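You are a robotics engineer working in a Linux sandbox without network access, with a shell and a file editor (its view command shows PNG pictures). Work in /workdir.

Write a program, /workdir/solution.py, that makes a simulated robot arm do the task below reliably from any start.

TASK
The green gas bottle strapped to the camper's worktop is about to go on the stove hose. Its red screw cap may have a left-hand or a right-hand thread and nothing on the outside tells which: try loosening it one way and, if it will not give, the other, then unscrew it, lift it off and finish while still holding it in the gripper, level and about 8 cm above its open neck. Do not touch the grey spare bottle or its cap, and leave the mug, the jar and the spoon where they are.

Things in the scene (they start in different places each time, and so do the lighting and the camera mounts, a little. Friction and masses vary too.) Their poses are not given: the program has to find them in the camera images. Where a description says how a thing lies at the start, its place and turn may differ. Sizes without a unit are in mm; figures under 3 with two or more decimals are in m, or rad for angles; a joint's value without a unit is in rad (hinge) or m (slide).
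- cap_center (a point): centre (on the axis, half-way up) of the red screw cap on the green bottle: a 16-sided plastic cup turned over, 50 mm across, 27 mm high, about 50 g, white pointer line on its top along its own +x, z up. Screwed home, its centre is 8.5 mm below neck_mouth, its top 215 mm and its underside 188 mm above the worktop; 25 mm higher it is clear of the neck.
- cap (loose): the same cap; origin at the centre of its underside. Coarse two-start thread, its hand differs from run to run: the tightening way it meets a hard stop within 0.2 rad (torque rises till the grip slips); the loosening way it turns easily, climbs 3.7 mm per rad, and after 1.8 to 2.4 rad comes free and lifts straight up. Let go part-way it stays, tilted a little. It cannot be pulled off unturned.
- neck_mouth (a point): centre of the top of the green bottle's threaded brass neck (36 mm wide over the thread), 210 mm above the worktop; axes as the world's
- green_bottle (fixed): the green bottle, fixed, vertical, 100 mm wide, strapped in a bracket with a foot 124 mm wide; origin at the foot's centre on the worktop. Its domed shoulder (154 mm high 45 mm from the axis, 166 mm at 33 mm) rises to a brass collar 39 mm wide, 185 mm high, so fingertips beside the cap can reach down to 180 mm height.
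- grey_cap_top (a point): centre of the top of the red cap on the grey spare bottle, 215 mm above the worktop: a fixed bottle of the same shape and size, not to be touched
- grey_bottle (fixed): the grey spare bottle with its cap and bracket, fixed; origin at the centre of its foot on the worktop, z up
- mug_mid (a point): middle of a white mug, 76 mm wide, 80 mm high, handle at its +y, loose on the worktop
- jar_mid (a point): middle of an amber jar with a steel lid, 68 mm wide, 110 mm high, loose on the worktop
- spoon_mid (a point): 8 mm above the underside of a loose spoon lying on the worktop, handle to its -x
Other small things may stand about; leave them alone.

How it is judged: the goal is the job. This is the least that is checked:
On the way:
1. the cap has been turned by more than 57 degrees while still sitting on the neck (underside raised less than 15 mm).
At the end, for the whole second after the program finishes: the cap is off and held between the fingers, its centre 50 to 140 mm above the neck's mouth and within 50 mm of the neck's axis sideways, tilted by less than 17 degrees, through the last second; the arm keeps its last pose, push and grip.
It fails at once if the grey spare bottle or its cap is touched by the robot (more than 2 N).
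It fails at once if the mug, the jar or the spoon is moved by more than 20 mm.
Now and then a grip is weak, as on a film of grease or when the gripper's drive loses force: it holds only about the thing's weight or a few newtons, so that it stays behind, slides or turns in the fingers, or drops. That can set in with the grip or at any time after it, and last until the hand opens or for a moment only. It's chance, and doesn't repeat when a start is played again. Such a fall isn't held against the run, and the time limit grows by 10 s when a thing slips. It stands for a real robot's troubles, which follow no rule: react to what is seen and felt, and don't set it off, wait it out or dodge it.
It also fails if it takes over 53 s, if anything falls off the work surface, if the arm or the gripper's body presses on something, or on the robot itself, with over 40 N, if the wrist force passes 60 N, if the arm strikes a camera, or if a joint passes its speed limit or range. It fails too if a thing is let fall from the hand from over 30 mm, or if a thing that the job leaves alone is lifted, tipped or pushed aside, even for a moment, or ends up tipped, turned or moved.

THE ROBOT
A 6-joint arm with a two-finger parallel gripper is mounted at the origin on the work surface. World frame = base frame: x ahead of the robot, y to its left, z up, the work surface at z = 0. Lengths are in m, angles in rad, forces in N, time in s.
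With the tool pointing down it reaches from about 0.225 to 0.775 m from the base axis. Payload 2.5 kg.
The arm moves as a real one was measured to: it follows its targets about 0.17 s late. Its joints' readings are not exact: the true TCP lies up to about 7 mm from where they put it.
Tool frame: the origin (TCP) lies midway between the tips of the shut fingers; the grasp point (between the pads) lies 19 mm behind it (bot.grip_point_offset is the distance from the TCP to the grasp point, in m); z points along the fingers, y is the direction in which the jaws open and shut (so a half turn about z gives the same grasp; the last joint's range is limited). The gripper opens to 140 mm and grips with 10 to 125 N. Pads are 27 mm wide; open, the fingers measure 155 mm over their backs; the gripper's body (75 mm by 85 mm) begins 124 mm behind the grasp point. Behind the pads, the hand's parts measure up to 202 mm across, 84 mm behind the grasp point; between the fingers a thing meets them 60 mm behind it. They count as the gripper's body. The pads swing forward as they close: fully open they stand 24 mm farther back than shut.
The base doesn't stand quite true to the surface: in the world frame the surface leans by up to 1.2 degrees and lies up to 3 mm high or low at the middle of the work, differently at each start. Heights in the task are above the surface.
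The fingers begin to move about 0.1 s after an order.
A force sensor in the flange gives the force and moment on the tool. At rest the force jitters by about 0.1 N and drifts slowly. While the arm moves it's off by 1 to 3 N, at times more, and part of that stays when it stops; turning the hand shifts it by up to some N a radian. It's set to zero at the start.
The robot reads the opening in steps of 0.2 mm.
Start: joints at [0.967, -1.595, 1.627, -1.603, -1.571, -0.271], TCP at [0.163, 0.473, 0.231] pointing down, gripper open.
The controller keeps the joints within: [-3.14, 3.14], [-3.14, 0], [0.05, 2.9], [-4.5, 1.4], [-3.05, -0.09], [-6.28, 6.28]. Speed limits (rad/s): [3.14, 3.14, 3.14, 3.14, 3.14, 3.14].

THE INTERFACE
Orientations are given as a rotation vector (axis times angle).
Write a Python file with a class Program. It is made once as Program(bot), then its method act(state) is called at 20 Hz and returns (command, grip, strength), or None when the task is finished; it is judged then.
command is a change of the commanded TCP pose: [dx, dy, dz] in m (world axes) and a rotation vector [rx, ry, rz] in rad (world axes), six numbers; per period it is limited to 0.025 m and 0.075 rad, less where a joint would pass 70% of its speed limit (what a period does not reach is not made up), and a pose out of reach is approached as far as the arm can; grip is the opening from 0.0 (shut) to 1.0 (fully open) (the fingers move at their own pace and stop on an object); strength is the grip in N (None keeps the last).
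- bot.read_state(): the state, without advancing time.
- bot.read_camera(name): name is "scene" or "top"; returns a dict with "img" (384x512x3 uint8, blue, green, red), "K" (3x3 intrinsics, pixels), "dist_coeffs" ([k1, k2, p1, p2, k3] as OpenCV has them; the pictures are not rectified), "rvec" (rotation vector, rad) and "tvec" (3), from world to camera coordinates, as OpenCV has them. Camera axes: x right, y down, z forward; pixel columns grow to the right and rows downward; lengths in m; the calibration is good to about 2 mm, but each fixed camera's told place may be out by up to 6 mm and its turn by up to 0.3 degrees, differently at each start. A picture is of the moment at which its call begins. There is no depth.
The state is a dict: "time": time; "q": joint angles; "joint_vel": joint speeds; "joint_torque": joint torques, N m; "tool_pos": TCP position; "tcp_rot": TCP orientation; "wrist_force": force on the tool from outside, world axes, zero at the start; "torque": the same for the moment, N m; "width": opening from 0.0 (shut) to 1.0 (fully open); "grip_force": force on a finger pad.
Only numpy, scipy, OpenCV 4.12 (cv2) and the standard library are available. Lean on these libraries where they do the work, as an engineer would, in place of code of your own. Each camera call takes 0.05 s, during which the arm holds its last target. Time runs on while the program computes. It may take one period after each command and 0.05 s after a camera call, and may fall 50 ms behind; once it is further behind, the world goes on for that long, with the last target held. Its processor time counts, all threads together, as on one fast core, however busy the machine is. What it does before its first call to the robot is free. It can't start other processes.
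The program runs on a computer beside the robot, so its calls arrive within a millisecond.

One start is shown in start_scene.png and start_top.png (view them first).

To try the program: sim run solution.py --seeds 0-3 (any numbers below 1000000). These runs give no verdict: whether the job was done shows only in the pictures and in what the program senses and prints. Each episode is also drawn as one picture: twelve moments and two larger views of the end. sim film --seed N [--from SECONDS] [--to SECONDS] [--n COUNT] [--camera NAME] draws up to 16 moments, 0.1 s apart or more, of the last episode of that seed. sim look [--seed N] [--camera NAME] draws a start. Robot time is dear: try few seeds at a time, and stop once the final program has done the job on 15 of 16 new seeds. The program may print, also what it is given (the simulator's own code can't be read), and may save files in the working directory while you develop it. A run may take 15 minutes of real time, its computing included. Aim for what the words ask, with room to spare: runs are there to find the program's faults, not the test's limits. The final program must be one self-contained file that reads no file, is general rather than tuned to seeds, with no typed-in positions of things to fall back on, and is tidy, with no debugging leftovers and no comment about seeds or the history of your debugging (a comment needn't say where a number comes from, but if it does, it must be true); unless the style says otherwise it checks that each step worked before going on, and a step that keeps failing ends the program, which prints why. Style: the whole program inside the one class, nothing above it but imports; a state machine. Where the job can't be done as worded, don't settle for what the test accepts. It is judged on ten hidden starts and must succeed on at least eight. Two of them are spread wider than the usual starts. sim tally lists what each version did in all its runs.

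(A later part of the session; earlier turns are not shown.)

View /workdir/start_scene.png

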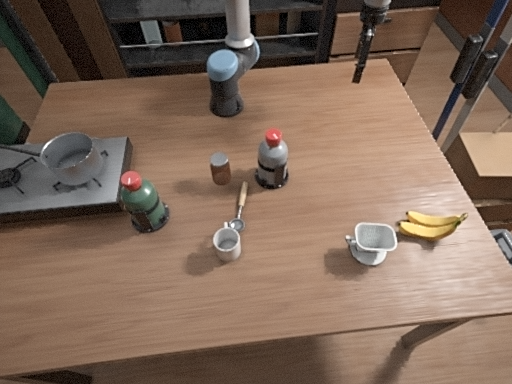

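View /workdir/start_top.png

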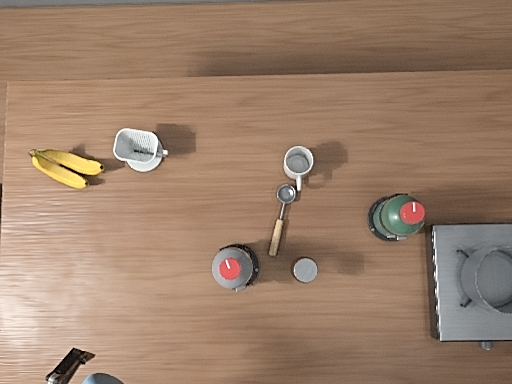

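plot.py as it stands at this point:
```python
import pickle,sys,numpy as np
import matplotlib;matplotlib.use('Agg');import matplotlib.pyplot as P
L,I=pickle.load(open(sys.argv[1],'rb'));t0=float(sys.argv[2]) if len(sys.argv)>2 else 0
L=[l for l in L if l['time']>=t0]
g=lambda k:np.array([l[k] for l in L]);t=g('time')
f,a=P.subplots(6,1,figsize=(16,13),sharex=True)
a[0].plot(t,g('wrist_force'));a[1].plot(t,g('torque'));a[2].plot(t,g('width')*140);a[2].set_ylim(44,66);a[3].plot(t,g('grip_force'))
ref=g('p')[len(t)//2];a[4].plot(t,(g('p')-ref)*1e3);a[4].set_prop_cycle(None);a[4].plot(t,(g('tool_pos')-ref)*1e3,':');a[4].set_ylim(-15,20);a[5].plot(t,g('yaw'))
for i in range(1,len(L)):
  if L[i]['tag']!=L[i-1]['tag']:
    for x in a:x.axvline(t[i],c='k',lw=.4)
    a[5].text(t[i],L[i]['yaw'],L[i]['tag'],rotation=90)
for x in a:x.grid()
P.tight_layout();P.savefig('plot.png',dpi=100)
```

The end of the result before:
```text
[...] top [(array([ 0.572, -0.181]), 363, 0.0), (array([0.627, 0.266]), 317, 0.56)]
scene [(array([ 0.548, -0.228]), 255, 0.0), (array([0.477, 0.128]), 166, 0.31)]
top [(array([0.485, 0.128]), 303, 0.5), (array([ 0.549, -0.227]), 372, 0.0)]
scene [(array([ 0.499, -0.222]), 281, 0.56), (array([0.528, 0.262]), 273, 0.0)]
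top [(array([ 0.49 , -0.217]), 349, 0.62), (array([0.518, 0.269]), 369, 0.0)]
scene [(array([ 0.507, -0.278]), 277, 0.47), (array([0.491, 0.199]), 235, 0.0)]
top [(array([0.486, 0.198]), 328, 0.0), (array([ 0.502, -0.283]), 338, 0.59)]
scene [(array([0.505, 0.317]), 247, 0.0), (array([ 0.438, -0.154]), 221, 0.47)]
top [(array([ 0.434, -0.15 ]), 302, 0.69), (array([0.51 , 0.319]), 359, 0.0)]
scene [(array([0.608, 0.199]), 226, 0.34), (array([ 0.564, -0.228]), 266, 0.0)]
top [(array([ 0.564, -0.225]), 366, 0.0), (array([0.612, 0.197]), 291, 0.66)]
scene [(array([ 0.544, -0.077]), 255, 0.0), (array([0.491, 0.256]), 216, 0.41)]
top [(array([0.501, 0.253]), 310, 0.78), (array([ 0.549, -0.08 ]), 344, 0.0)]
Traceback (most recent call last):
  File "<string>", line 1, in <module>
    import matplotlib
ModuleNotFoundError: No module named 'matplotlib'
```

```bash
cd /workdir; cat > plot.py <<'E'
import pickle,sys,numpy as np,cv2
L,I=pickle.load(open(sys.argv[1],'rb'));t0=float(sys.argv[2]) if len(sys.argv)>2 else 0
L=[l for l in L if l['time']>=t0]
g=lambda k:np.array([l[k] for l in L]);t=g('time')
W,H=1500,210;X=lambda x:(70+(x-t[0])/(t[-1]-t[0])*(W-80))
def panel(y,name,lim=None):
    y=y.reshape(len(t),-1);im=np.full((H,W,3),255,'u1');lo,hi=lim or (y.min()-1e-3,y.max()+1e-3)
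    Y=lambda v:H-10-(np.clip(v,lo,hi)-lo)/(hi-lo)*(H-20)
    for v in np.linspace(lo,hi,5):
        cv2.line(im,(70,int(Y(v))),(W,int(Y(v))),(225,)*3);cv2.putText(im,'%.2f'%v,(2,int(Y(v))+4),0,.45,(0,0,0))
    for s in range(int(t[0])+1,int(t[-1])+1): cv2.putText(im,str(s),(int(X(s))-4,H-1),0,.35,(0,0,0))
    for i in range(1,len(L)):
        if L[i]['tag']!=L[i-1]['tag']:
            cv2.line(im,(int(X(t[i])),0),(int(X(t[i])),H),(150,)*3)
            if name=='yaw':cv2.putText(im,L[i]['tag'],(int(X(t[i])),30+i*37%150),0,.45,(0,0,0))
    for k in range(y.shape[1]): cv2.polylines(im,[np.c_[X(t),Y(y[:,k])].astype('i4')],0,[(0,0,255),(0,160,0),(255,0,0),(160,160,255),(120,220,120),(255,180,150)][k],1,16)
    cv2.putText(im,name,(75,14),0,.5,(0,0,0));return im
ref=g('p')[len(t)//2]
cv2.imwrite('plot.png',np.vstack([panel(g('wrist_force'),'F'),panel(g('torque'),'M'),panel(g('width')*140,'w',(44,64)),panel(g('grip_force'),'grip'),panel(np.c_[g('p')-ref,g('tool_pos')-ref]*1e3,'pos',(-16,16)),panel(g('yaw'),'yaw')]))
E
sim run exp.py --seeds 0; python3 plot.py logs/exp.pkl 3
```

View /workdir/plot.png

```text
seed 0: ran (27.05 s)
  peaks (forces smoothed over 0.04 s; joint_speed as a share of its limit): {'wrist_N': 13.27, 'joint_speed': 0.43}
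  printed:
    [(array([ 0.57205739, -0.18125375,  0.2015    ]), 363.5, np.float64(0.0)), (array([0.62681511, 0.26625501, 0.2015    ]), 317.5, np.float64(0.5625))] [(array([0.61471194, 0.26811645, 0.2015    ]), 237.5, np.float64(0.21875)), (array([ 0.56788692, -0.18084864,  0.2015    ]), 259.5, np.float64(0.0))]
seed 0 drawn, picture: /workdir/pics/film_8_0.png
1 run
```

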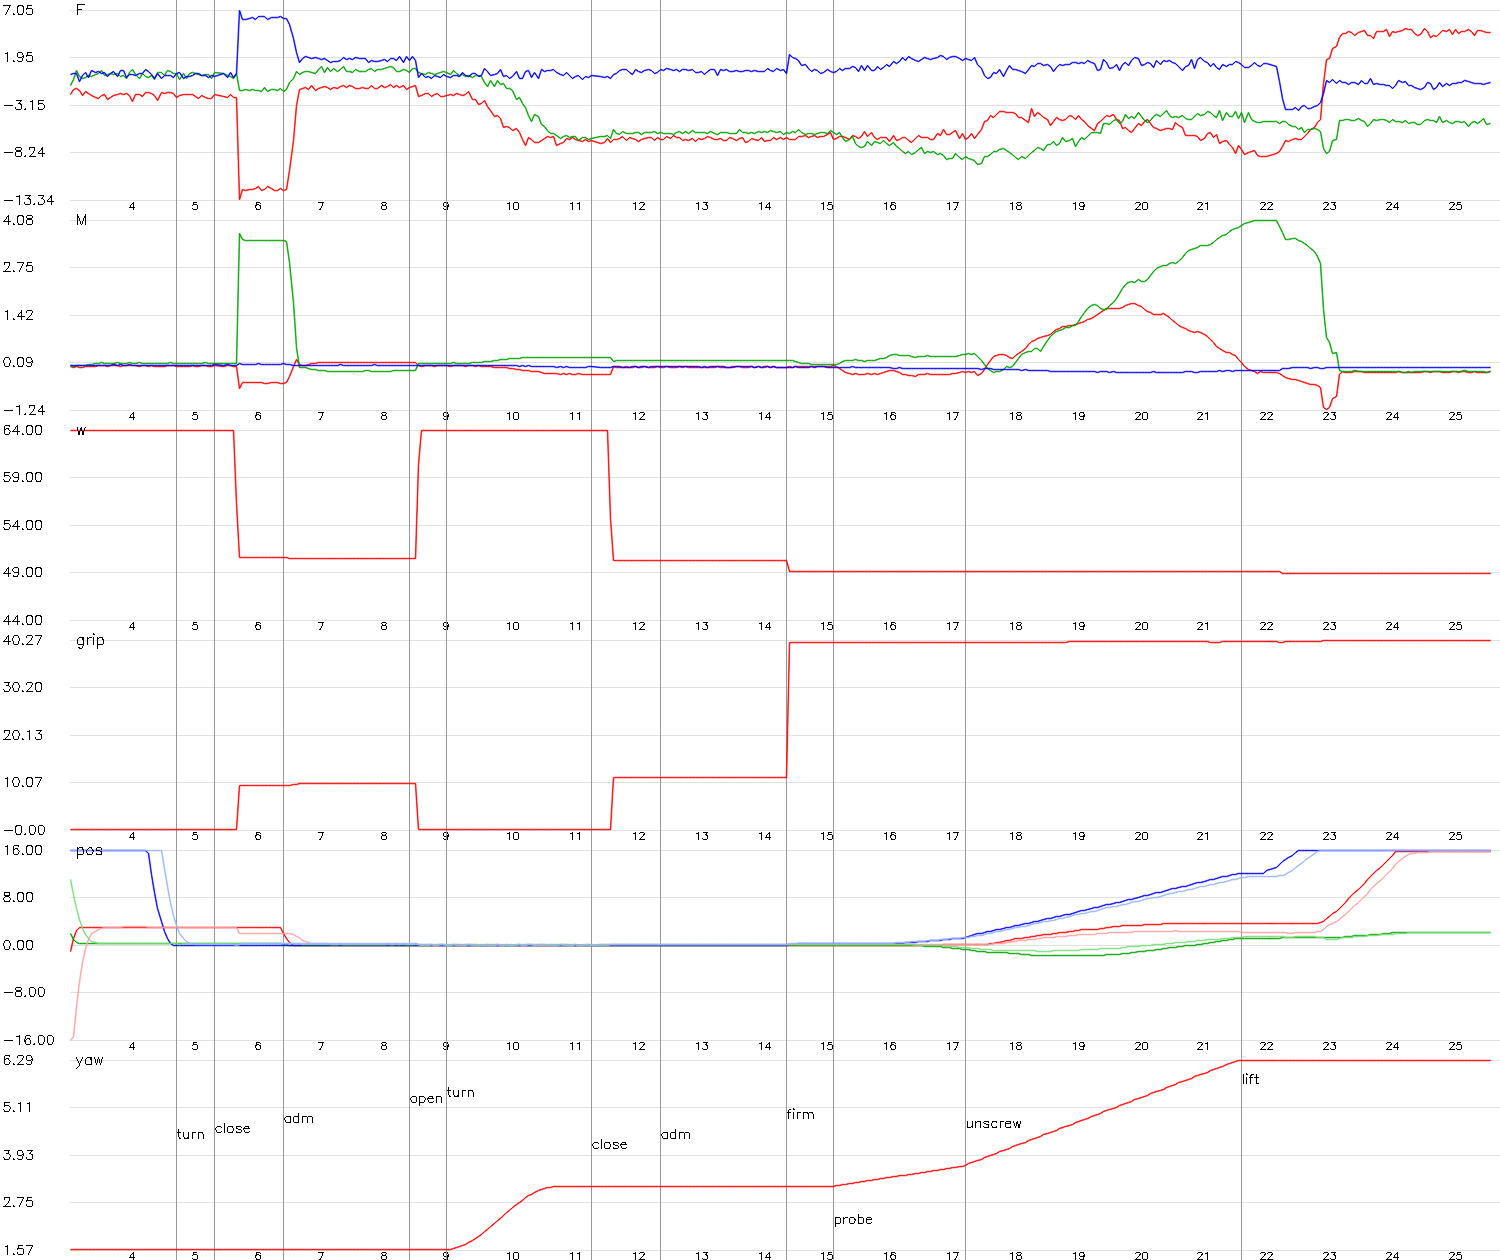

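View /workdir/pics/film_8_0.png

```bash
cd /workdir; cat > crops.py <<'E'
import pickle,sys,numpy as np,cv2
L,I=pickle.load(open(sys.argv[1],'rb'));p=[l for l in L if l['grip_force']>5][0]['p']+[0,0,.05]
cols=[]
for c in I[:8] if len(I)<=8 else [I[i] for i in np.linspace(0,len(I)-1,8).astype(int)]:
    r=[]
    for n,k in c.items():
        u=cv2.projectPoints(p,k['rvec'],k['tvec'],k['K'],k['dist_coeffs'])[0].ravel().round()
        r.append(cv2.resize(cv2.getRectSubPix(k['img'],(81,121),tuple(u)),None,fx=3,fy=3,interpolation=0))
    cols.append(np.vstack(r))
cv2.imwrite('m0.png',np.hstack(cols))
E
python3 crops.py logs/exp.pkl; python3 -c "
import pickle,numpy as np
np.set_printoptions(precision=3,suppress=True,linewidth=200)
L,I=pickle.load(open('logs/exp.pkl','rb'))
for l in L[::8]:print(round(l['time'],2),l['tag'],round(l['yaw'],2),l['wrist_force'],l['torque'],round(l['width']*140,1),l['q'][5].round(2))"
```

View /workdir/m0.png

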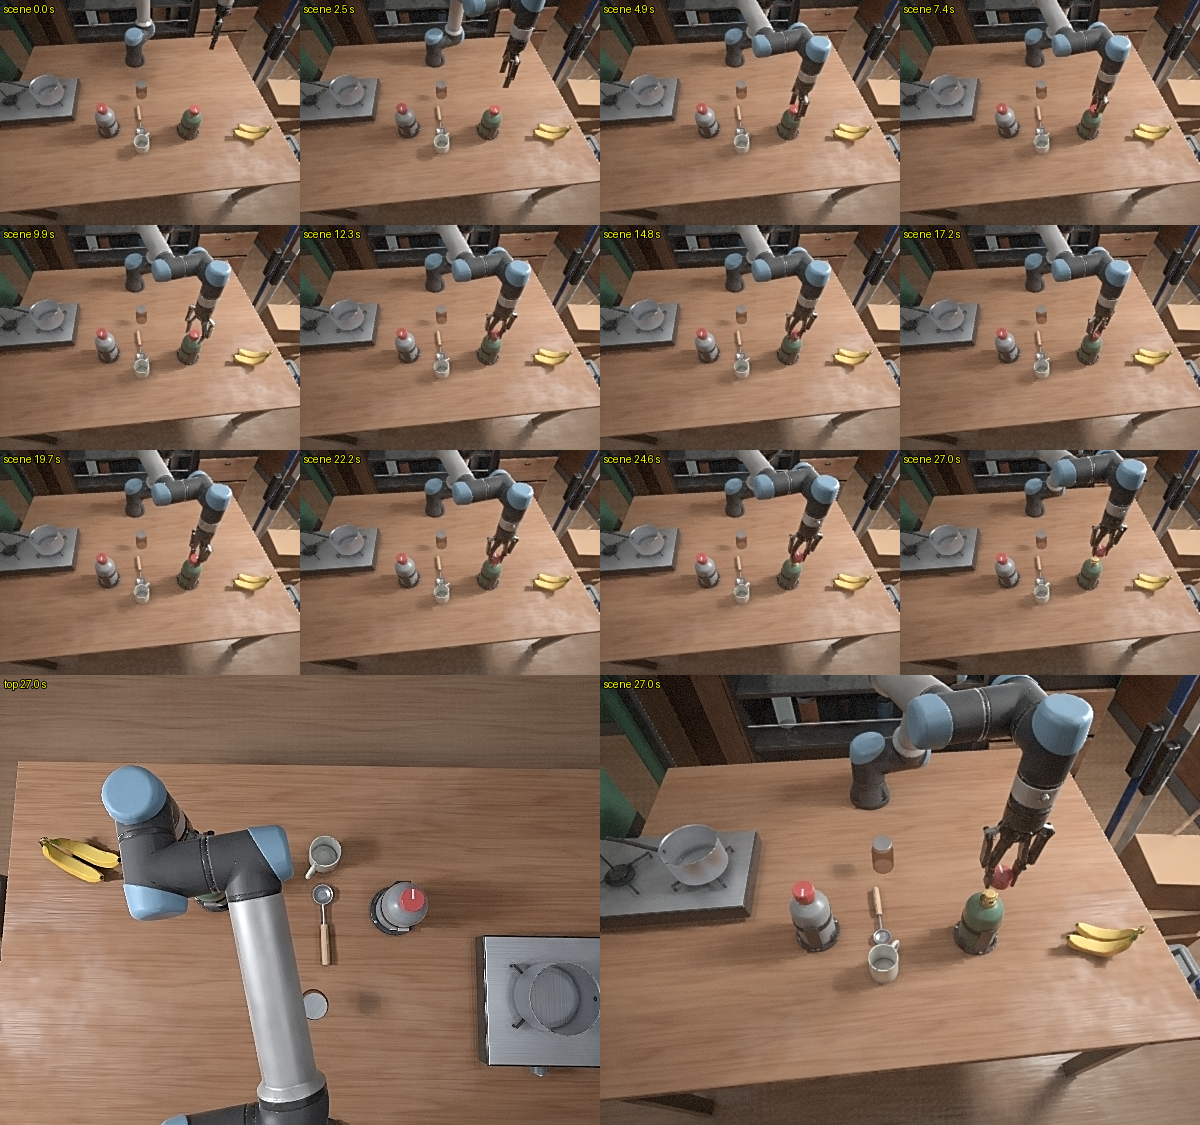

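```text
0.0 go 1.24 [0. 0. 0.] [-0.    -0.001  0.   ] 140.0 -0.27
0.5 go 1.24 [-0.043 -0.034 -0.382] [-0.004 -0.009 -0.004] 91.0 -0.27
0.9 go 1.25 [-0.598  0.223  0.059] [0.028 0.05  0.003] 91.0 -0.28
1.3 go 1.29 [-1.531  0.241 -0.148] [0.032 0.084 0.005] 91.0 -0.38
1.7 go 1.36 [-1.066  0.257 -0.176] [0.011 0.06  0.009] 91.0 -0.61
2.1 go 1.45 [-1.523  0.218  0.514] [-0.001  0.051  0.016] 91.0 -0.9
2.5 go 1.52 [-1.933  0.108 -0.041] [-0.016  0.019 -0.003] 91.0 -1.14
2.9 go 1.56 [-1.196 -0.379  0.19 ] [-0.029 -0.002 -0.002] 91.0 -1.3
3.3 go 1.57 [-1.94   0.062 -0.185] [-0.026  0.026  0.003] 91.0 -1.36
3.7 go 1.57 [-2.142  0.072  0.451] [-0.011  0.061  0.021] 91.0 -1.37
4.1 go 1.57 [-2.003 -0.344  0.195] [-0.017  0.075  0.001] 91.0 -1.37
4.5 go 1.57 [-1.869  0.063  0.071] [-0.017  0.062  0.006] 91.0 -1.37
4.9 turn 1.57 [-1.989  0.233 -0.046] [-0.012  0.068  0.005] 91.0 -1.37
5.3 close 1.57 [-2.062  0.308 -0.091] [-0.005  0.07   0.017] 91.0 -1.37
5.8 close 1.57 [-12.313  -1.452   6.005] [-0.48   3.512  0.038] 50.6 -1.37
6.2 close 1.57 [-12.15   -1.448   6.252] [-0.481  3.511  0.037] 50.6 -1.37
6.6 adm 1.57 [-3.158  0.449  2.501] [ 0.183  0.505 -0.008] 50.4 -1.37
7.0 adm 1.57 [-1.288  0.967  1.689] [ 0.089 -0.14   0.007] 50.4 -1.37
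7.4 adm 1.57 [-1.224  0.451  1.753] [ 0.098 -0.153 -0.005] 50.4 -1.37
7.8 adm 1.57 [-1.048  0.736  1.672] [ 0.088 -0.153  0.006] 50.4 -1.37
8.2 adm 1.57 [-1.083  0.492  1.606] [ 0.092 -0.151  0.005] 50.4 -1.37
8.6 open 1.57 [-2.096  0.261  0.198] [-0.015  0.071  0.001] 72.8 -1.37
9.0 turn 1.57 [-2.096  0.323 -0.137] [-0.01   0.064  0.004] 76.9 -1.37
9.4 turn 1.8 [-2.606 -0.164  0.247] [-0.011  0.076  0.007] 76.9 -1.45
9.8 turn 2.29 [-4.32  -0.555  0.202] [-0.045  0.135 -0.008] 76.9 -1.82
10.2 turn 2.81 [-6.82  -3.005 -0.274] [-0.126  0.219 -0.009] 76.9 -2.35
10.6 turn 3.11 [-6.498 -5.918  0.568] [-0.213  0.231 -0.029] 76.9 -2.78
11.0 turn 3.14 [-6.604 -6.515 -0.35 ] [-0.24   0.238 -0.045] 76.9 -2.93
11.5 close 3.14 [-7.218 -6.491 -0.22 ] [-0.24   0.239 -0.056] 76.9 -2.94
11.9 close 3.14 [-6.679 -6.176  0.336] [-0.043  0.141 -0.041] 50.3 -2.94
12.3 close 3.14 [-6.943 -5.987  0.282] [-0.05   0.135 -0.036] 50.3 -2.94
12.7 adm 3.14 [-6.594 -5.954  0.407] [-0.039  0.134 -0.035] 50.3 -2.94
13.1 adm 3.14 [-6.781 -6.097  0.148] [-0.043  0.145 -0.034] 50.3 -2.94
13.5 adm 3.14 [-6.67  -6.176  0.425] [-0.045  0.134 -0.042] 50.3 -2.94
13.9 adm 3.14 [-6.854 -6.201  0.599] [-0.042  0.135 -0.044] 50.3 -2.94
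14.3 adm 3.14 [-6.617 -5.982  0.519] [-0.05   0.143 -0.041] 50.3 -2.94
14.7 firm 3.14 [-6.375 -6.299  1.191] [-0.02   0.053 -0.042] 49.1 -2.94
15.1 firm 3.14 [-6.145 -5.873  0.499] [-0.018  0.042 -0.041] 49.1 -2.94
15.5 probe 3.24 [-6.575 -7.283  0.88 ] [-0.226  0.162 -0.053] 49.1 -2.98
15.9 probe 3.33 [-6.581 -7.281  0.669] [-0.211  0.191 -0.064] 49.1 -3.08
16.3 probe 3.43 [-6.601 -8.322  1.655] [-0.257  0.277 -0.072] 49.1 -3.18
16.7 probe 3.53 [-6.801 -8.192  1.695] [-0.242  0.261 -0.087] 49.1 -3.27
17.1 probe 3.62 [-5.925 -8.387  2.078] [-0.211  0.262 -0.083] 49.1 -3.37
17.5 unscrew 3.83 [-5.734 -9.403  0.817] [-0.223  0.147 -0.097] 49.1 -3.5
17.9 unscrew 4.07 [-3.949 -8.06   0.603] [ 0.293 -0.035 -0.109] 49.1 -3.74
18.3 unscrew 4.31 [-3.499 -8.256  1.038] [ 0.663  0.389 -0.135] 49.1 -3.98
18.7 unscrew 4.55 [-4.447 -7.52   0.825] [ 1.001  0.951 -0.154] 49.1 -4.22
19.1 unscrew 4.79 [-4.729 -6.618  1.364] [ 1.202  1.367 -0.172] 49.1 -4.46
19.5 unscrew 5.03 [-4.279 -5.102  1.445] [ 1.594  1.584 -0.175] 49.1 -4.7
19.9 unscrew 5.27 [-6.049 -4.333  1.592] [ 1.736  2.348 -0.198] 49.1 -4.94
20.3 unscrew 5.51 [-5.664 -4.176  1.607] [ 1.439  2.73  -0.191] 49.1 -5.18
20.7 unscrew 5.75 [-5.553 -4.317  0.598] [ 1.075  3.015 -0.181] 49.1 -5.42
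21.1 unscrew 5.99 [-6.219 -3.883  1.385] [ 0.82   3.358 -0.164] 49.1 -5.66
21.5 unscrew 6.23 [-7.688 -4.35   1.241] [ 0.298  3.827 -0.154] 49.1 -5.9
21.9 lift 6.29 [-8.52  -4.992  1.118] [-0.213  4.064 -0.142] 49.1 -6.07
22.4 lift 6.29 [-7.019 -5.287 -3.679] [-0.367  3.527 -0.068] 48.9 -6.08
22.8 lift 6.29 [-5.593 -5.696 -3.317] [-0.534  3.191 -0.063] 48.9 -6.08
23.2 lift 6.29 [ 4.115 -4.848 -0.495] [-0.244 -0.147 -0.051] 48.9 -6.08
23.6 lift 6.29 [ 4.849 -4.876 -0.85 ] [-0.195 -0.165 -0.061] 48.9 -6.08
24.0 lift 6.29 [ 4.191 -5.042 -1.074] [-0.198 -0.164 -0.044] 48.9 -6.08
24.4 lift 6.29 [ 4.575 -5.066 -1.271] [-0.195 -0.171 -0.057] 48.9 -6.08
24.8 lift 6.29 [ 4.488 -4.42  -0.779] [-0.176 -0.179 -0.044] 48.9 -6.08
25.2 lift 6.29 [ 4.725 -4.916 -0.478] [-0.168 -0.149 -0.059] 48.9 -6.08
25.6 lift 6.29 [ 4.671 -5.109 -0.753] [-0.177 -0.159 -0.052] 48.9 -6.08
```

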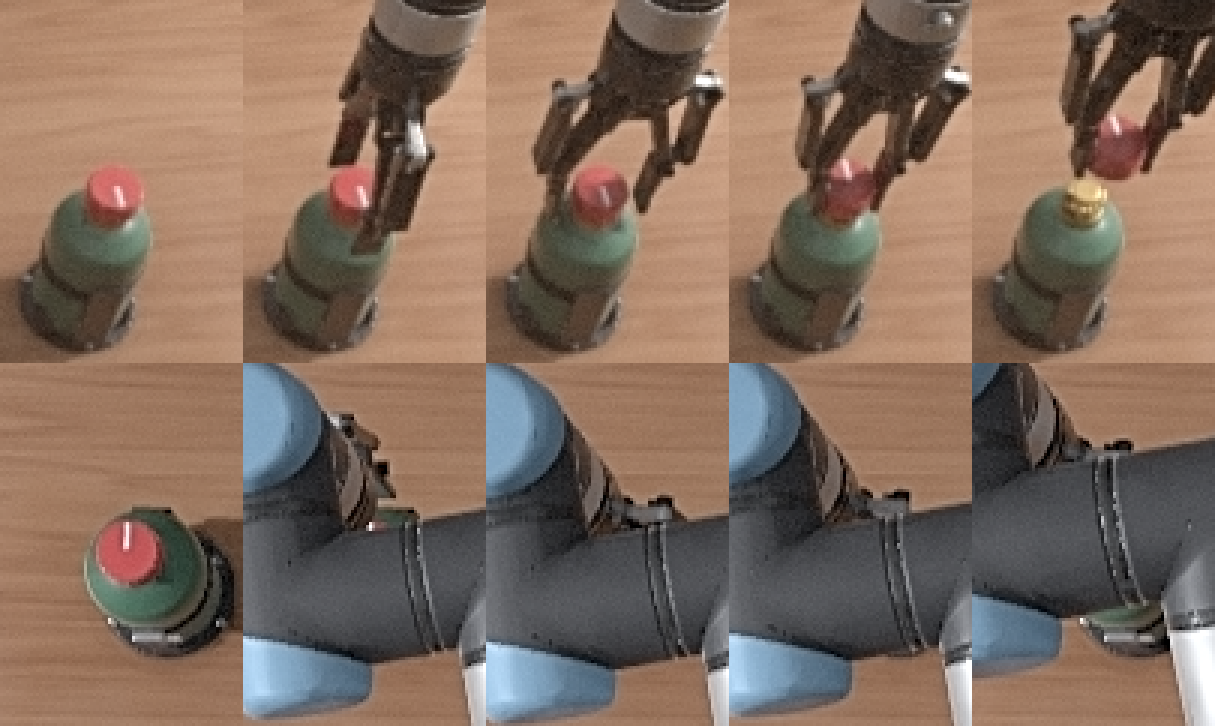

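```bash
cd /workdir; cat > solution.py <<'E'
from collections import deque

import cv2
import numpy as np


class Program:
    """Unscrews the green bottle's cap and holds it above the open neck.

    A state machine: each state is a method that is called once per period and
    returns the step [dx, dy, dz, dyaw] of the hand, or None to stand still.
    The hand points straight down throughout.

    locate -> approach -> descend -> pinch -> swing -> pinch -> clamp
           -> unscrew -> lift -> confirm -> done
    After a slip:  (set_down ->) release -> find_again -> descend -> ...
    """

    PERIOD = 0.05

    # The things (m, rad)
    CAP_WIDTH = 0.050
    CAP_HEIGHT = 0.027
    CAP_Z = 0.2015              # the cap's centre, screwed home
    MOUTH_Z = 0.210
    SHOULDER_RADIUS, SHOULDER_Z = 0.042, 0.157
    PITCH = 0.0037              # climb per radian
    FACET = np.pi / 8
    HOLD_HEIGHT = 0.080         # the cap's centre above the mouth at the end

    # The hand (m, N)
    STROKE = 0.140
    WIDE, NARROW = 0.100, 0.070
    TIP_BELOW_CENTRE = 0.016    # TCP below the cap's centre when gripping
    TRAVEL_Z = 0.290
    LEVER = 0.33                # moment per sideways force at the pads
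    LIGHT_GRIP, FIRM_GRIP = 10.0, 40.0

    # Turning (rad, rad/s, N m)
    FULL_TURN = np.pi
    TRIAL_TURN = 0.35
    TRIAL_SPEED, TURN_SPEED = 0.35, 0.9
    STOP_TORQUE = 0.6

    # Limits (N)
    BUMP_FORCE = 12.0
    PULL_FORCE = 15.0
    MAX_FORCE = 35.0
    MAX_RETRIES = 4

    def __init__(self, bot):
        self.bot = bot
        self.now = None             # latest robot state
        self.pose = None            # commanded [x, y, z, yaw]
        self.path = deque()
        self.state, self.ticks = self.locate, 0
        self.opening, self.strength = self.WIDE, self.LIGHT_GRIP
        self.force_zero, self.torque_zero = np.zeros(3), np.zeros(3)
        self.axis = None            # the neck's x, y
        self.scene_home = None      # the screwed-home cap as the scene camera places it
        self.facing = None          # yaw at which that camera sees between the jaws
        self.rise = 0.0             # the cap's height above home when gripped
        self.sense = 1.0            # +1: loosening is taken to be anticlockwise
        self.retries = 0
        self.calm = 0
        self.squared = False
        self.reversed = False
        self.grip_pose = None
        self.grip_width = None
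        self.seat_z = None
        self.seen_offset = 0.0

    def act(self, state):
        self.now = state
        if self.pose is None:
            self.pose = np.append(state["tool_pos"], self.hand_yaw())
        if np.linalg.norm(self.force()) > self.MAX_FORCE:
            self.fail("the force on the wrist is too high")
        if self.state is None:
            return None
        self.ticks += 1
        step = self.state()
        if self.state is None:
            return None
        step = np.zeros(4) if step is None else np.asarray(step, float)
        self.pose = self.pose + step
        return [*step[:3], 0.0, 0.0, step[3]], self.opening / self.STROKE, self.strength

    # ---------------------------------------------------------------- states

    def locate(self):
        """Find the red cap that sits on a green shoulder."""
        top, scene = self.bot.read_camera("top"), self.bot.read_camera("scene")
        caps = [(self.green_share(top, p), p) for p in self.find_caps(top, self.CAP_Z)]
        share, cap = max(caps, key=lambda c: c[0], default=(0.0, None))
        if share < 0.2:
            if self.ticks >= 10:
                self.fail("no red cap on a green bottle is in view")
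            return
        second = self.nearest(self.find_caps(scene, self.CAP_Z), cap, 0.03)
        self.scene_home = cap if second is None else second
        self.axis = (0.6 * cap + 0.4 * self.scene_home)[:2]
        sight = self.camera_place(scene) - cap
        self.facing = self.FACET * round(np.arctan2(sight[1], sight[0]) / self.FACET)
        self.plan([*self.pose[:2], self.TRAVEL_Z, self.pose[3]])
        self.plan([*self.axis, self.TRAVEL_Z, self.facing + np.pi / 2])
        self.enter(self.approach)

    def approach(self):
        if self.path:
            return self.path.popleft()
        if self.arrived():
            self.tare()
            self.plan([*self.axis, self.grip_z(), self.pose[3]], speed=0.09)
            self.enter(self.descend)

    def descend(self):
        """Lower the open fingers round the cap."""
        if self.force()[2] > self.BUMP_FORCE:
            return self.retry("the fingers landed on something")
        if self.path:
            return self.path.popleft()
        if self.arrived():
            self.tare()
            self.squared = False
            self.enter(self.pinch)

    def pinch(self):
        """Close lightly and give way until the cap is midway between the pads."""
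        self.opening = max(self.opening - 0.003, self.CAP_WIDTH - 0.015)
        balanced = np.linalg.norm(self.side_force()) < 1.5
        self.calm = self.calm + 1 if self.holding() and balanced else 0
        if self.calm >= 4:
            if self.squared:
                self.opening, self.strength = 0.0, self.FIRM_GRIP
                return self.enter(self.clamp)
            self.opening = self.NARROW
            return self.enter(self.swing)
        if self.width() < self.CAP_WIDTH - 0.008 or self.elapsed() > 4.0:
            return self.retry("the cap is not between the pads")
        step = self.give_way()
        step[2] = max(step[2], 0.0)
        return step

    def swing(self):
        """Open and make a quarter turn, to centre along the other direction."""
        if not self.squared:
            if self.width() > self.NARROW - 0.005:
                self.squared = True
                self.plan([*self.pose[:3], self.facing])
            elif self.elapsed() > 2.0:
                self.fail("the fingers do not open")
        elif self.path:
            return self.path.popleft()
        elif self.arrived():
            self.tare()
            self.enter(self.pinch)

    def clamp(self):
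        """Grip firmly and note how the cap sits in the hand."""
        self.calm = self.calm + 1 if self.holding() else 0
        if self.calm >= 4:
            self.axis = self.pose[:2].copy()
            self.grip_pose, self.grip_width = self.pose.copy(), self.width()
            seen = self.seen_rise()
            self.seen_offset = 0.0 if seen is None else seen - self.rise
            self.reversed = False
            return self.enter(self.unscrew)
        if self.elapsed() > 1.0:
            return self.retry("the grip does not build up")
        return self.give_way()

    def unscrew(self):
        """Turn and climb with the thread; at a hard stop, go the other way."""
        if not self.holding():
            return self.retry("the grip weakened while turning")
        if -self.sense * self.torque()[2] > self.STOP_TORQUE:
            if self.reversed:
                return self.retry("the cap gives neither way")
            self.sense, self.reversed = -self.sense, True
            print("hard stop: turning the other way")
        turned = self.sense * (self.pose[3] - self.grip_pose[3])
        left = self.FULL_TURN - turned
        if left < 1e-6:
            if abs(self.yaw_lag()) < 0.05:
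                self.seat_z = self.pose[2]
                return self.enter(self.lift)
            return self.give_way()
        on_trial = turned < self.TRIAL_TURN and not self.reversed
        turn = min(left, self.PERIOD * (self.TRIAL_SPEED if on_trial else self.TURN_SPEED))
        climb = 0.0 if on_trial or turned < 0.0 else self.PITCH * turn
        return self.give_way() + [0.0, 0.0, climb, self.sense * turn]

    def lift(self):
        """Raise the cap, slowly while it is round the neck, and watch that it follows."""
        if self.width() < self.CAP_WIDTH - 0.008:
            return self.retry("the cap slipped out of the fingers")
        if self.force()[2] < -self.PULL_FORCE:
            return self.put_back("the cap is still on the thread")
        if not self.holding():
            return self.put_back("the grip weakened while lifting")
        if self.ticks % 4 == 0 and self.cap_lag() > 0.010:
            return self.put_back("the cap slides in the fingers")
        left = self.MOUTH_Z + self.HOLD_HEIGHT - self.CAP_Z - self.carried_rise(self.pose[2])
        if left < 1e-6:
            return self.enter(self.confirm)
        clear = self.carried_rise(self.now["tool_pos"][2]) > 0.025
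        if not clear:
            return [*self.give_way()[:2], 0.0012, 0.0]
        return [*np.clip(self.axis - self.pose[:2], -0.0005, 0.0005), min(left, 0.005), 0.0]

    def confirm(self):
        """Finish once the hand is at rest and the cap is both felt and seen in it."""
        if self.width() < self.CAP_WIDTH - 0.008:
            return self.retry("the cap slipped out of the fingers")
        if not self.holding():
            return self.put_back("the grip weakened above the neck")
        if not self.arrived():
            return
        if abs(self.cap_lag()) < 0.010:
            print("done: the cap is off and held above the neck")
            return self.enter(None)
        if self.elapsed() > 1.0:
            self.put_back("the cap is not seen where the hand should hold it")

    def set_down(self):
        """Bring the cap back onto the neck before letting go of it."""
        if self.width() < self.CAP_WIDTH - 0.008:
            return self.retry("the cap slipped out of the fingers")
        left = self.pose[2] - self.seat_z
        if self.force()[2] > 5.0 or (left < 1e-6 and self.arrived()):
            return self.retry("the cap is back on the neck")
        near = left < 0.030
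        return [*self.give_way()[:2], -np.clip(left, 0.0, 0.0012 if near else 0.005), 0.0]

    def release(self):
        """Open and go up to where the camera sees the neck."""
        if self.width() > self.WIDE - 0.010:
            self.plan([*self.pose[:2], self.TRAVEL_Z, self.pose[3]])
            self.plan([*self.axis, self.TRAVEL_Z, self.facing + np.pi / 2])
            self.enter(self.withdraw)
        elif self.elapsed() > 2.0:
            self.fail("the fingers do not open")

    def withdraw(self):
        if self.path:
            return self.path.popleft()
        if self.arrived():
            self.enter(self.find_again)

    def find_again(self):
        rise = self.seen_rise()
        if rise is not None and -0.012 < rise < 0.040:
            self.rise = max(rise, 0.0)
            self.enter(self.approach)
        elif self.ticks >= 5:
            self.fail("the cap is no longer on the neck")

    # ----------------------------------------------------------- transitions

    def enter(self, state):
        self.state, self.ticks, self.calm = state, 0, 0

    def elapsed(self):
        return self.ticks * self.PERIOD

    def fail(self, why):
        print("giving up:", why)
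        self.enter(None)

    def put_back(self, why):
        print("putting the cap back:", why)
        self.enter(self.set_down)

    def retry(self, why):
        self.retries += 1
        if self.retries > self.MAX_RETRIES:
            return self.fail(why)
        print("taking a new grip:", why)
        self.path.clear()
        self.opening, self.strength = self.WIDE, self.LIGHT_GRIP
        self.enter(self.release)

    # ---------------------------------------------------------------- motion

    def plan(self, goal, speed=0.3):
        """Append a smooth move to the path; it sweeps round the base, not across it."""
        start = self.pose + sum(self.path, np.zeros(4))
        a, b = (np.array([np.hypot(p[0], p[1]), np.arctan2(p[1], p[0]), p[2], p[3]])
                for p in (start, goal))
        radial, sweep, up, turn = b - a
        length = np.linalg.norm([radial, sweep * max(a[0], b[0]), up])
        duration = max(length / speed, abs(turn) / 0.92, abs(sweep - turn) / 1.2,
                       min(0.5, 20 * length))
        share = 0.5 - 0.5 * np.cos(np.linspace(0, np.pi, int(duration / self.PERIOD) + 2))
        r, bearing, z, yaw = (a + share[:, None] * (b - a)).T
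        self.path.extend(np.diff(np.c_[r * np.cos(bearing), r * np.sin(bearing), z, yaw], axis=0))

    def arrived(self):
        """Whether the arm has caught up with its target; gives up if it never does."""
        if np.linalg.norm(self.now["tool_pos"] - self.pose[:3]) < 0.002 and abs(self.yaw_lag()) < 0.02:
            return True
        if self.elapsed() > 10.0:
            self.fail("the arm does not reach its target")
        return False

    def give_way(self):
        """A small step in the direction in which the cap pushes the fingers."""
        push = np.append(self.side_force(), self.force()[2])
        push -= np.clip(push, [-0.8, -0.8, -2.0], [0.8, 0.8, 2.0])
        return np.append(np.clip(push * [6e-5, 6e-5, 3e-5], -0.001, 0.001), 0.0)

    def grip_z(self):
        return self.CAP_Z + self.rise - self.TIP_BELOW_CENTRE

    def carried_rise(self, hand_z):
        """The cap's height above home if it has moved with the hand."""
        return self.rise + hand_z - self.grip_pose[2]

    # ----------------------------------------------------------------- touch

    def hand_yaw(self):
        rotation = cv2.Rodrigues(np.asarray(self.now["tcp_rot"], float))[0]
        return np.arctan2(rotation[1, 0], rotation[0, 0])

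    def yaw_lag(self):
        return (self.pose[3] - self.hand_yaw() + np.pi) % (2 * np.pi) - np.pi

    def tare(self):
        self.force_zero = np.array(self.now["wrist_force"])
        self.torque_zero = np.array(self.now["torque"])

    def force(self):
        return self.now["wrist_force"] - self.force_zero

    def torque(self):
        return self.now["torque"] - self.torque_zero

    def side_force(self):
        """Sideways force on the pads, from the moments: they shift far less as the hand turns."""
        mx, my, _ = self.torque()
        return np.array([-my, mx]) / self.LEVER

    def width(self):
        return self.now["width"] * self.STROKE

    def holding(self):
        return (abs(self.width() - self.CAP_WIDTH) < 0.003
                and self.now["grip_force"] > 0.6 * self.strength)

    # ----------------------------------------------------------------- sight

    @staticmethod
    def camera_place(view):
        return -cv2.Rodrigues(view["rvec"])[0].T @ view["tvec"]

    @staticmethod
    def project(view, points):
        return cv2.projectPoints(np.asarray(points, float), view["rvec"], view["tvec"],
                                 view["K"], view["dist_coeffs"])[0].reshape(-1, 2)

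    @staticmethod
    def nearest(points, place, limit):
        near = [p for p in points if np.linalg.norm(p - place) < limit]
        return min(near, key=lambda p: np.linalg.norm(p - place), default=None)

    def find_caps(self, view, z):
        """Where the cap-sized red patches in a picture are, if they lie at height z."""
        blue, green, red = cv2.split(cv2.GaussianBlur(view["img"].astype(np.float32), (3, 3), 0.7))
        mask = (red - 2 * green + blue > 0.13 * (red + green + blue + 30)) & (red > 1.4 * green)
        mask = cv2.morphologyEx(mask.astype(np.uint8), cv2.MORPH_CLOSE, np.ones((3, 3), np.uint8))
        rotation, origin = cv2.Rodrigues(view["rvec"])[0], self.camera_place(view)
        found = []
        for contour in cv2.findContours(mask, cv2.RETR_EXTERNAL, cv2.CHAIN_APPROX_SIMPLE)[0]:
            m = cv2.moments(cv2.convexHull(contour))
            if m["m00"] < 30:
                continue
            pixel = np.array([[[m["m10"], m["m01"]]]]) / m["m00"]
            ray = rotation.T @ np.append(cv2.undistortPoints(pixel, view["K"], view["dist_coeffs"]), 1.0)
            depth = (z - origin[2]) / ray[2]
            area = m["m00"] * (depth / view["K"][0, 0]) ** 2
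            if 0.35 < area / (np.pi / 4 * self.CAP_WIDTH ** 2) < 1.7:
                found.append(origin + depth * ray)
        return found

    def green_share(self, view, cap):
        """The share of the bottle's shoulder under a cap that is green."""
        angles = np.linspace(0, 2 * np.pi, 48, endpoint=False)
        ring = np.c_[cap[:2] + self.SHOULDER_RADIUS * np.c_[np.cos(angles), np.sin(angles)],
                     np.full(len(angles), self.SHOULDER_Z)]
        height, width = view["img"].shape[:2]
        u, v = np.clip(self.project(view, ring).round().astype(int), 0, [width - 1, height - 1]).T
        blue, green, red = view["img"][v, u].astype(float).T
        return np.mean((green - red > 0.04 * (blue + green + red)) & (green > blue))

    def seen_rise(self):
        """How far above home the scene camera sees a cap on the neck's axis, or None."""
        view = self.bot.read_camera("scene")
        origin = self.camera_place(view)
        best, best_miss = None, 0.015
        for point in self.find_caps(view, self.CAP_Z + 0.04):
            ray = point - origin
            reach = ray[:2] @ (self.scene_home - origin)[:2] / (ray[:2] @ ray[:2])
            offset = origin + reach * ray - self.scene_home
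            miss = np.linalg.norm(offset[:2])
            if miss < best_miss and -0.03 < offset[2] < 0.13:
                best, best_miss = offset[2], miss
        return best

    def cap_lag(self):
        """How far the cap is seen below its place in the hand; nan if it is not seen."""
        seen = self.seen_rise()
        if seen is None:
            return np.nan
        return self.carried_rise(self.now["tool_pos"][2]) - (seen - self.seen_offset)
E
cat > wrap.txt <<'E'

import pickle, os
Base=Program
class Bot:
    def __init__(s,b): s.b=b; s.ims=[]; s.last={}
    def read_camera(s,n):
        c=s.b.read_camera(n); s.ims.append((n,s.t,c)); return c
class Program(Base):
    def __init__(s,bot):
        super().__init__(Bot(bot)); s.log=[]; s.lags=[]
    def cap_lag(s):
        v=super().cap_lag(); s.lags.append(round(float(v)*1e3,1)); return v
    def inject(s,st,r): return r
    def save(s):
        pickle.dump((s.log,s.bot.ims),open('/workdir/logs/%d.pkl'%s.key,'wb'))
    def act(s,st):
        s.bot.t=st['time']; tag=s.state.__name__ if s.state else 'end'
        r=super().act(st)
        if not s.log: s.key=int(abs(s.bot.ims[0][2]['tvec'][0])*1e7); s.first=s.axis.copy(); print('log',s.key,'axis',s.axis.round(3))
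        s.log.append(dict(st,tag=tag,p=s.pose[:3].copy(),yaw=s.pose[3],Mz=s.torque()[2]*s.sense))
        new=s.state.__name__ if s.state else 'end'
        if new!=tag and s.retries: print('   %.2f %s->%s rise %.1f'%(st['time'],tag,new,s.rise*1e3))
        if r is None or 52.5<st['time']<52.62 or 62.5<st['time']<62.62:
            u=[l for l in s.log if l['tag']=='unscrew'] or s.log
            print('t %.1f shift'%st['time'],((s.axis-s.first)*1e3).round(1),'sense',s.sense,'Mz %.2f %.2f'%(min(l['Mz'] for l in u),max(l['Mz'] for l in u)),'w %.1f %.1f end %.1f'%(140*min(l['width'] for l in u),140*max(l['width'] for l in u),140*st['width']),'off %.1f'%(s.seen_offset*1e3),'lags',s.lags)
            s.save()
        return s.inject(st,r) if r is not None else r
E
cat solution.py wrap.txt > dev.py; sim run dev.py --seeds 1-4
```

```text
seed 1: ran (17.3 s)
  peaks (forces smoothed over 0.04 s; joint_speed as a share of its limit): {'wrist_N': 15.3, 'joint_speed': 0.44}
  printed:
    log 396594 axis [ 0.494 -0.219]
    hard stop: turning the other way
    done: the cap is off and held above the neck
    t 15.9 shift [ 0.9 -3.2] sense -1.0 Mz -0.51 1.22 w 48.7 48.9 end 48.7 off -0.8 lags [-0.2, 0.7, 0.1, 0.9, -0.0, 1.1, 1.5, 1.5]
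seed 2: ran (15.8 s)
  peaks (forces smoothed over 0.04 s; joint_speed as a share of its limit): {'wrist_N': 11.4, 'joint_speed': 0.44}
  printed:
    log 883739 axis [0.497 0.254]
    hard stop: turning the other way
    done: the cap is off and held above the neck
    t 14.4 shift [ 2.1 -1.4] sense -1.0 Mz -0.41 1.03 w 48.9 48.9 end 48.9 off -1.3 lags [0.5, -0.2, 0.6, 0.9, 2.4, 0.7, 2.0, 1.7]
seed 3: ran (17.35 s)
  peaks (forces smoothed over 0.04 s; joint_speed as a share of its limit): {'wrist_N': 5.02, 'joint_speed': 0.44}
  printed:
    log 484707 axis [ 0.504 -0.281]
    done: the cap is off and held above the neck
    t 16.0 shift [0. 0.] sense 1.0 Mz -0.05 0.01 w 48.6 48.6 end 48.6 off -3.9 lags [1.4, 0.8, 1.4, 1.2, 2.0, 2.2, 2.4, 2.5]
seed 4: ran (16.75 s)
  peaks (forces smoothed over 0.04 s; joint_speed as a share of its limit): {'wrist_N': 19.64, 'joint_speed': 0.44}
  printed:
    log 673746 axis [0.61  0.198]
    hard stop: turning the other way
    done: the cap is off and held above the neck
    t 15.4 shift [ 7.3 -0.2] sense -1.0 Mz -0.53 1.20 w 48.9 48.9 end 48.9 off -1.2 lags [-0.2, -2.0, -0.9, -2.1, -0.1, -0.3, 0.1, 0.8]
seed 1 drawn, picture: /workdir/pics/film_12_1.png
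seed 2 drawn, picture: /workdir/pics/film_12_2.png
seed 3 drawn, picture: /workdir/pics/film_12_3.png
seed 4 drawn, picture: /workdir/pics/film_12_4.png
4 run
```

```bash
cd /workdir; python3 plot.py logs/673746.pkl 3
```

View /workdir/plot.png

View /workdir/pics/film_12_3.png

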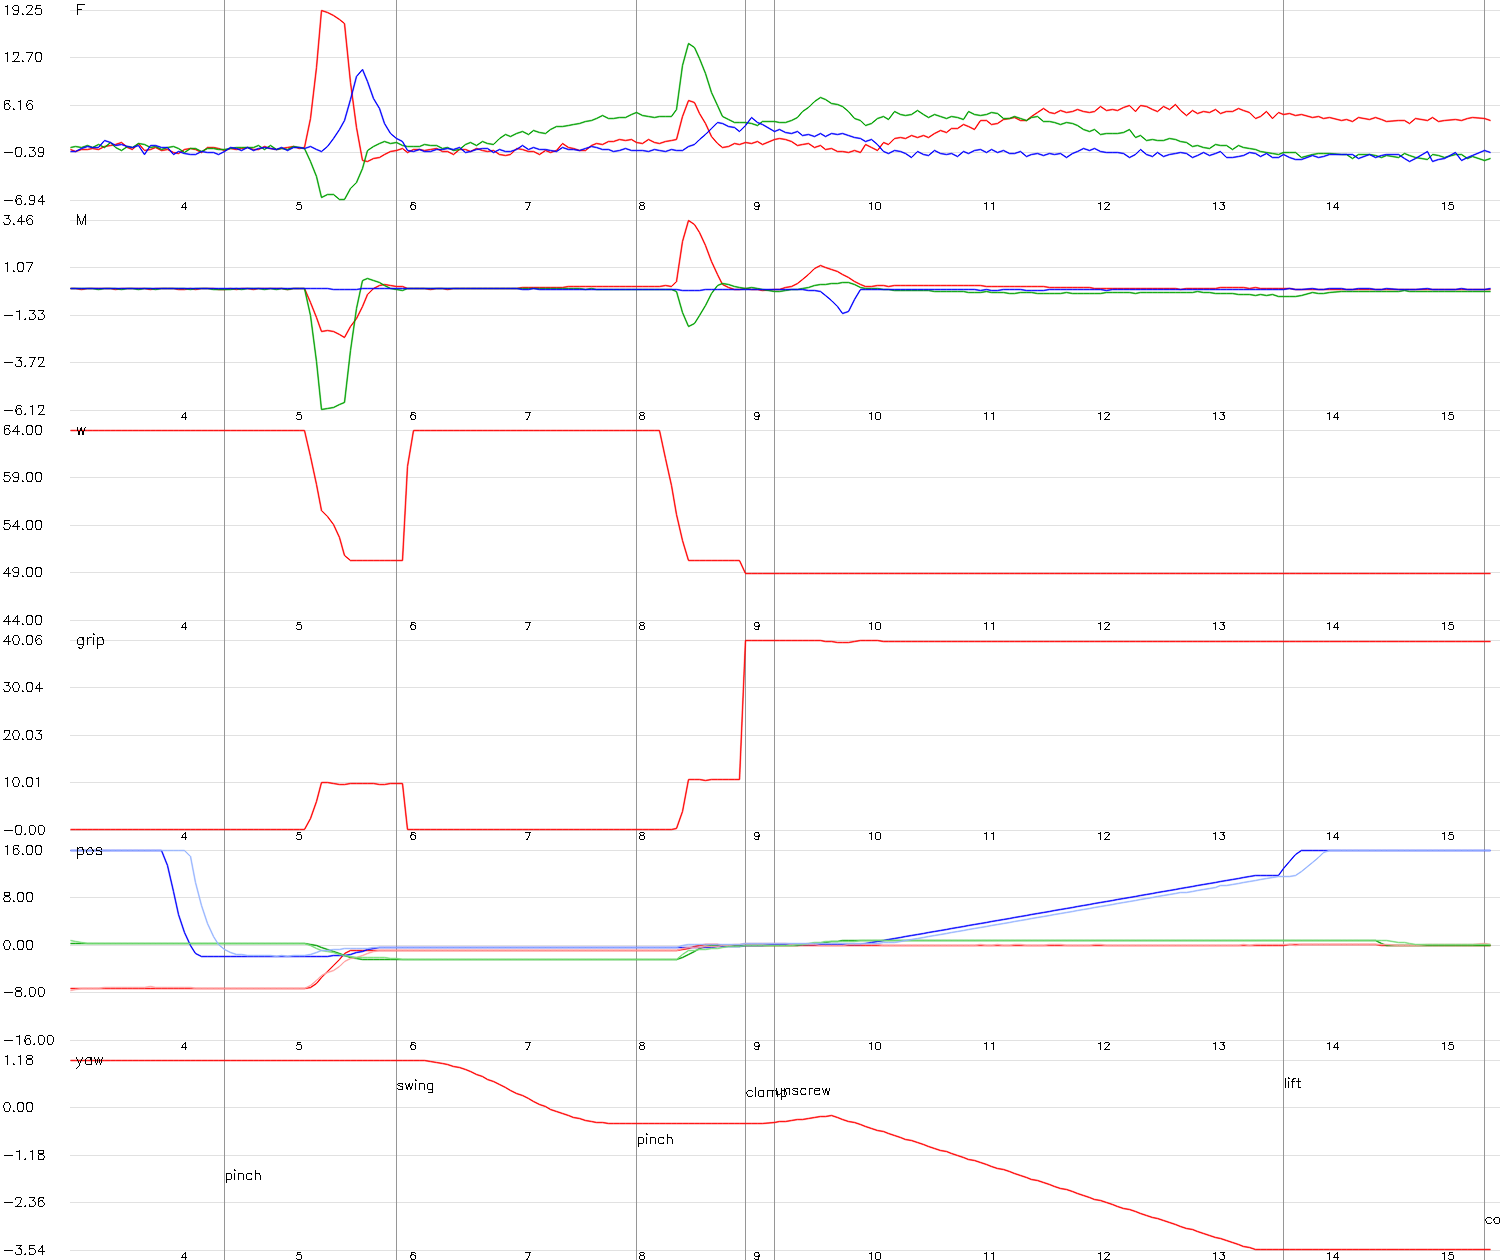

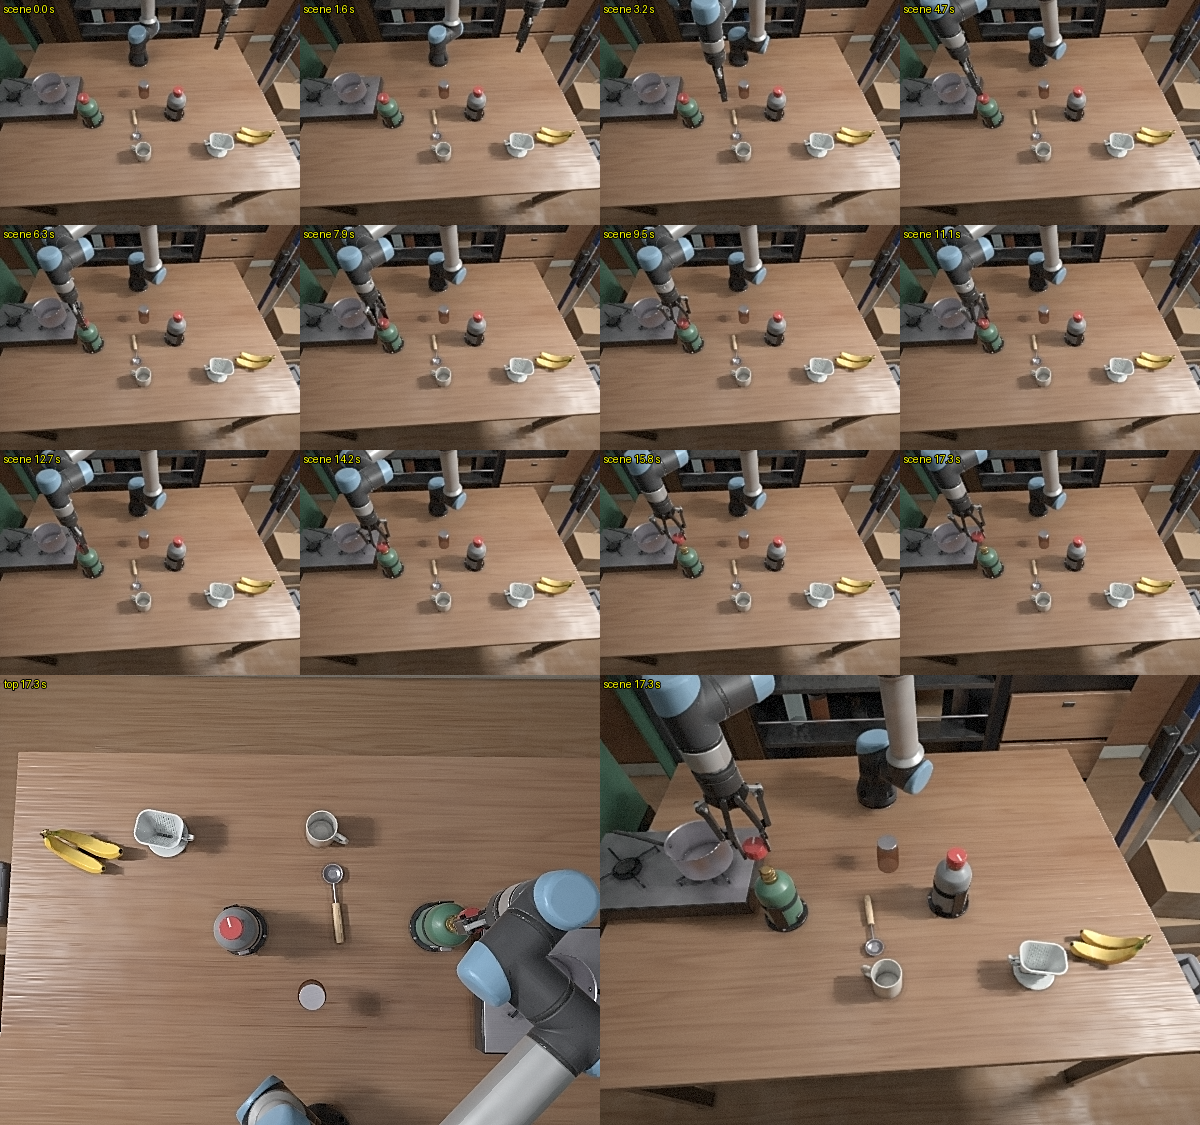

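```bash
cd /workdir; python3 - <<'E'
s=open('solution.py').read()
s=s.replace("""        self.opening = max(self.opening - 0.003, self.CAP_WIDTH - 0.015)
        balanced = np.linalg.norm(self.side_force()) < 1.5
""","""        balanced = np.linalg.norm(self.side_force()) < 1.5
        closing = 0.002 if balanced else 0.0007
        self.opening = max(self.opening - closing, self.CAP_WIDTH - 0.015)
""").replace("self.elapsed() > 4.0","self.elapsed() > 5.0")
open('solution.py','w').write(s)
E
cat solution.py wrap.txt > dev.py; sim run dev.py --seeds 5-12 | grep -v drawn
```

```text
seed 5: ran (17.5 s)
  peaks (forces smoothed over 0.04 s; joint_speed as a share of its limit): {'wrist_N': 4.33, 'joint_speed': 0.44}
  printed:
    log 543868 axis [ 0.436 -0.151]
    done: the cap is off and held above the neck
    t 16.1 shift [0.5 0.6] sense 1.0 Mz -0.15 0.02 w 48.6 48.6 end 48.6 off 1.0 lags [1.7, 1.8, 2.2, 1.5, 1.5, 2.1, 1.7, 2.0]
seed 6: ran (26.2 s)
  peaks (forces smoothed over 0.04 s; joint_speed as a share of its limit): {'wrist_N': 16.22, 'joint_speed': 0.44}
  printed:
    log 378900 axis [0.482 0.128]
    hard stop: turning the other way
    taking a new grip: the grip weakened while turning
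       9.90 unscrew->release rise 0.0
       10.20 release->withdraw rise 0.0
       12.55 withdraw->find_again rise 0.0
       12.60 find_again->approach rise 1.7
       12.70 approach->descend rise 1.7
       14.05 descend->pinch rise 1.7
       15.60 pinch->swing rise 1.7
       17.70 swing->pinch rise 1.7
       18.50 pinch->clamp rise 1.7
       18.70 clamp->unscrew rise 1.7
       23.05 unscrew->lift rise 1.7
       24.65 lift->confirm rise 1.7
    done: the cap is off and held above the neck
       24.85 confirm->end rise 1.7
    t 24.9 shift [4.8 0.6] sense -1.0 Mz -0.37 0.64 w 48.7 49.2 end 48.7 off -2.3 lags [1.0, 0.3, 0.2, 1.2, 0.3, 1.5, 0.3]
seed 7: ran (18.0 s)
  peaks (forces smoothed over 0.04 s; joint_speed as a share of its limit): {'wrist_N': 10.36, 'joint_speed': 0.44}
  printed:
    log 632850 axis [ 0.396 -0.198]
    done: the cap is off and held above the neck
    t 16.6 shift [ 1.5 -1.2] sense 1.0 Mz -0.07 -0.00 w 48.6 48.6 end 48.6 off -1.7 lags [-0.3, -0.3, -0.0, -0.1, -0.1, -0.3, 0.1, 0.4]
seed 8: ran (16.9 s)
  peaks (forces smoothed over 0.04 s; joint_speed as a share of its limit): {'wrist_N': 16.08, 'joint_speed': 0.44}
  printed:
    log 503045 axis [0.543 0.364]
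    done: the cap is off and held above the neck
    t 15.6 shift [-2.6  3. ] sense 1.0 Mz -0.04 0.17 w 48.7 48.7 end 48.7 off -1.6 lags [-0.9, -1.7, -0.9, -0.6, 0.3, -1.2, -0.8, -2.6]
seed 9: ran (31.05 s)
  peaks (forces smoothed over 0.04 s; joint_speed as a share of its limit): {'wrist_N': 9.33, 'joint_speed': 0.44}
  printed:
    log 656177 axis [ 0.455 -0.196]
    taking a new grip: the cap is not between the pads
       13.65 pinch->release rise 0.0
       13.95 release->withdraw rise 0.0
       16.40 withdraw->find_again rise 0.0
       16.45 find_again->approach rise 1.2
       16.55 approach->descend rise 1.2
       17.90 descend->pinch rise 1.2
       19.50 pinch->swing rise 1.2
       21.60 swing->pinch rise 1.2
       22.65 pinch->clamp rise 1.2
       22.85 clamp->unscrew rise 1.2
    hard stop: turning the other way
       27.90 unscrew->lift rise 1.2
       29.50 lift->confirm rise 1.2
    done: the cap is off and held above the neck
       29.70 confirm->end rise 1.2
    t 29.7 shift [ 0.4 -1.8] sense -1.0 Mz -0.51 1.28 w 48.6 48.6 end 48.6 off -1.9 lags [-1.6, -1.0, -0.3, -0.8, -0.8, -0.6, -1.6]
seed 10: ran (17.05 s)
  peaks (forces smoothed over 0.04 s; joint_speed as a share of its limit): {'wrist_N': 13.41, 'joint_speed': 0.44}
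  printed:
    log 1087606 axis [0.61  0.237]
    hard stop: turning the other way
    done: the cap is off and held above the neck
    t 15.7 shift [ 3.8 -1.8] sense -1.0 Mz -0.40 1.02 w 48.9 48.9 end 48.9 off 0.9 lags [3.5, 3.0, 2.3, 2.2, 2.6, 1.1, 3.0, 2.6]
seed 11: ran (16.65 s)
  peaks (forces smoothed over 0.04 s; joint_speed as a share of its limit): {'wrist_N': 16.54, 'joint_speed': 0.44}
  printed:
    log 775353 axis [0.445 0.294]
    hard stop: turning the other way
    done: the cap is off and held above the neck
    t 15.3 shift [4.1 5.9] sense -1.0 Mz -0.57 1.24 w 48.6 48.6 end 48.6 off -2.1 lags [1.8, 1.6, 2.7, 1.2, 2.3, 1.9, 1.9]
seed 12: ran (17.65 s)
  peaks (forces smoothed over 0.04 s; joint_speed as a share of its limit): {'wrist_N': 10.8, 'joint_speed': 0.44}
  printed:
    log 685662 axis [ 0.398 -0.216]
    done: the cap is off and held above the neck
    t 16.3 shift [ 0.9 -2.1] sense 1.0 Mz -0.03 0.05 w 48.9 48.9 end 48.9 off -1.5 lags [-0.2, 0.1, 0.1, -0.7, -0.3, -0.2, 0.5, 0.1]
8 run
```

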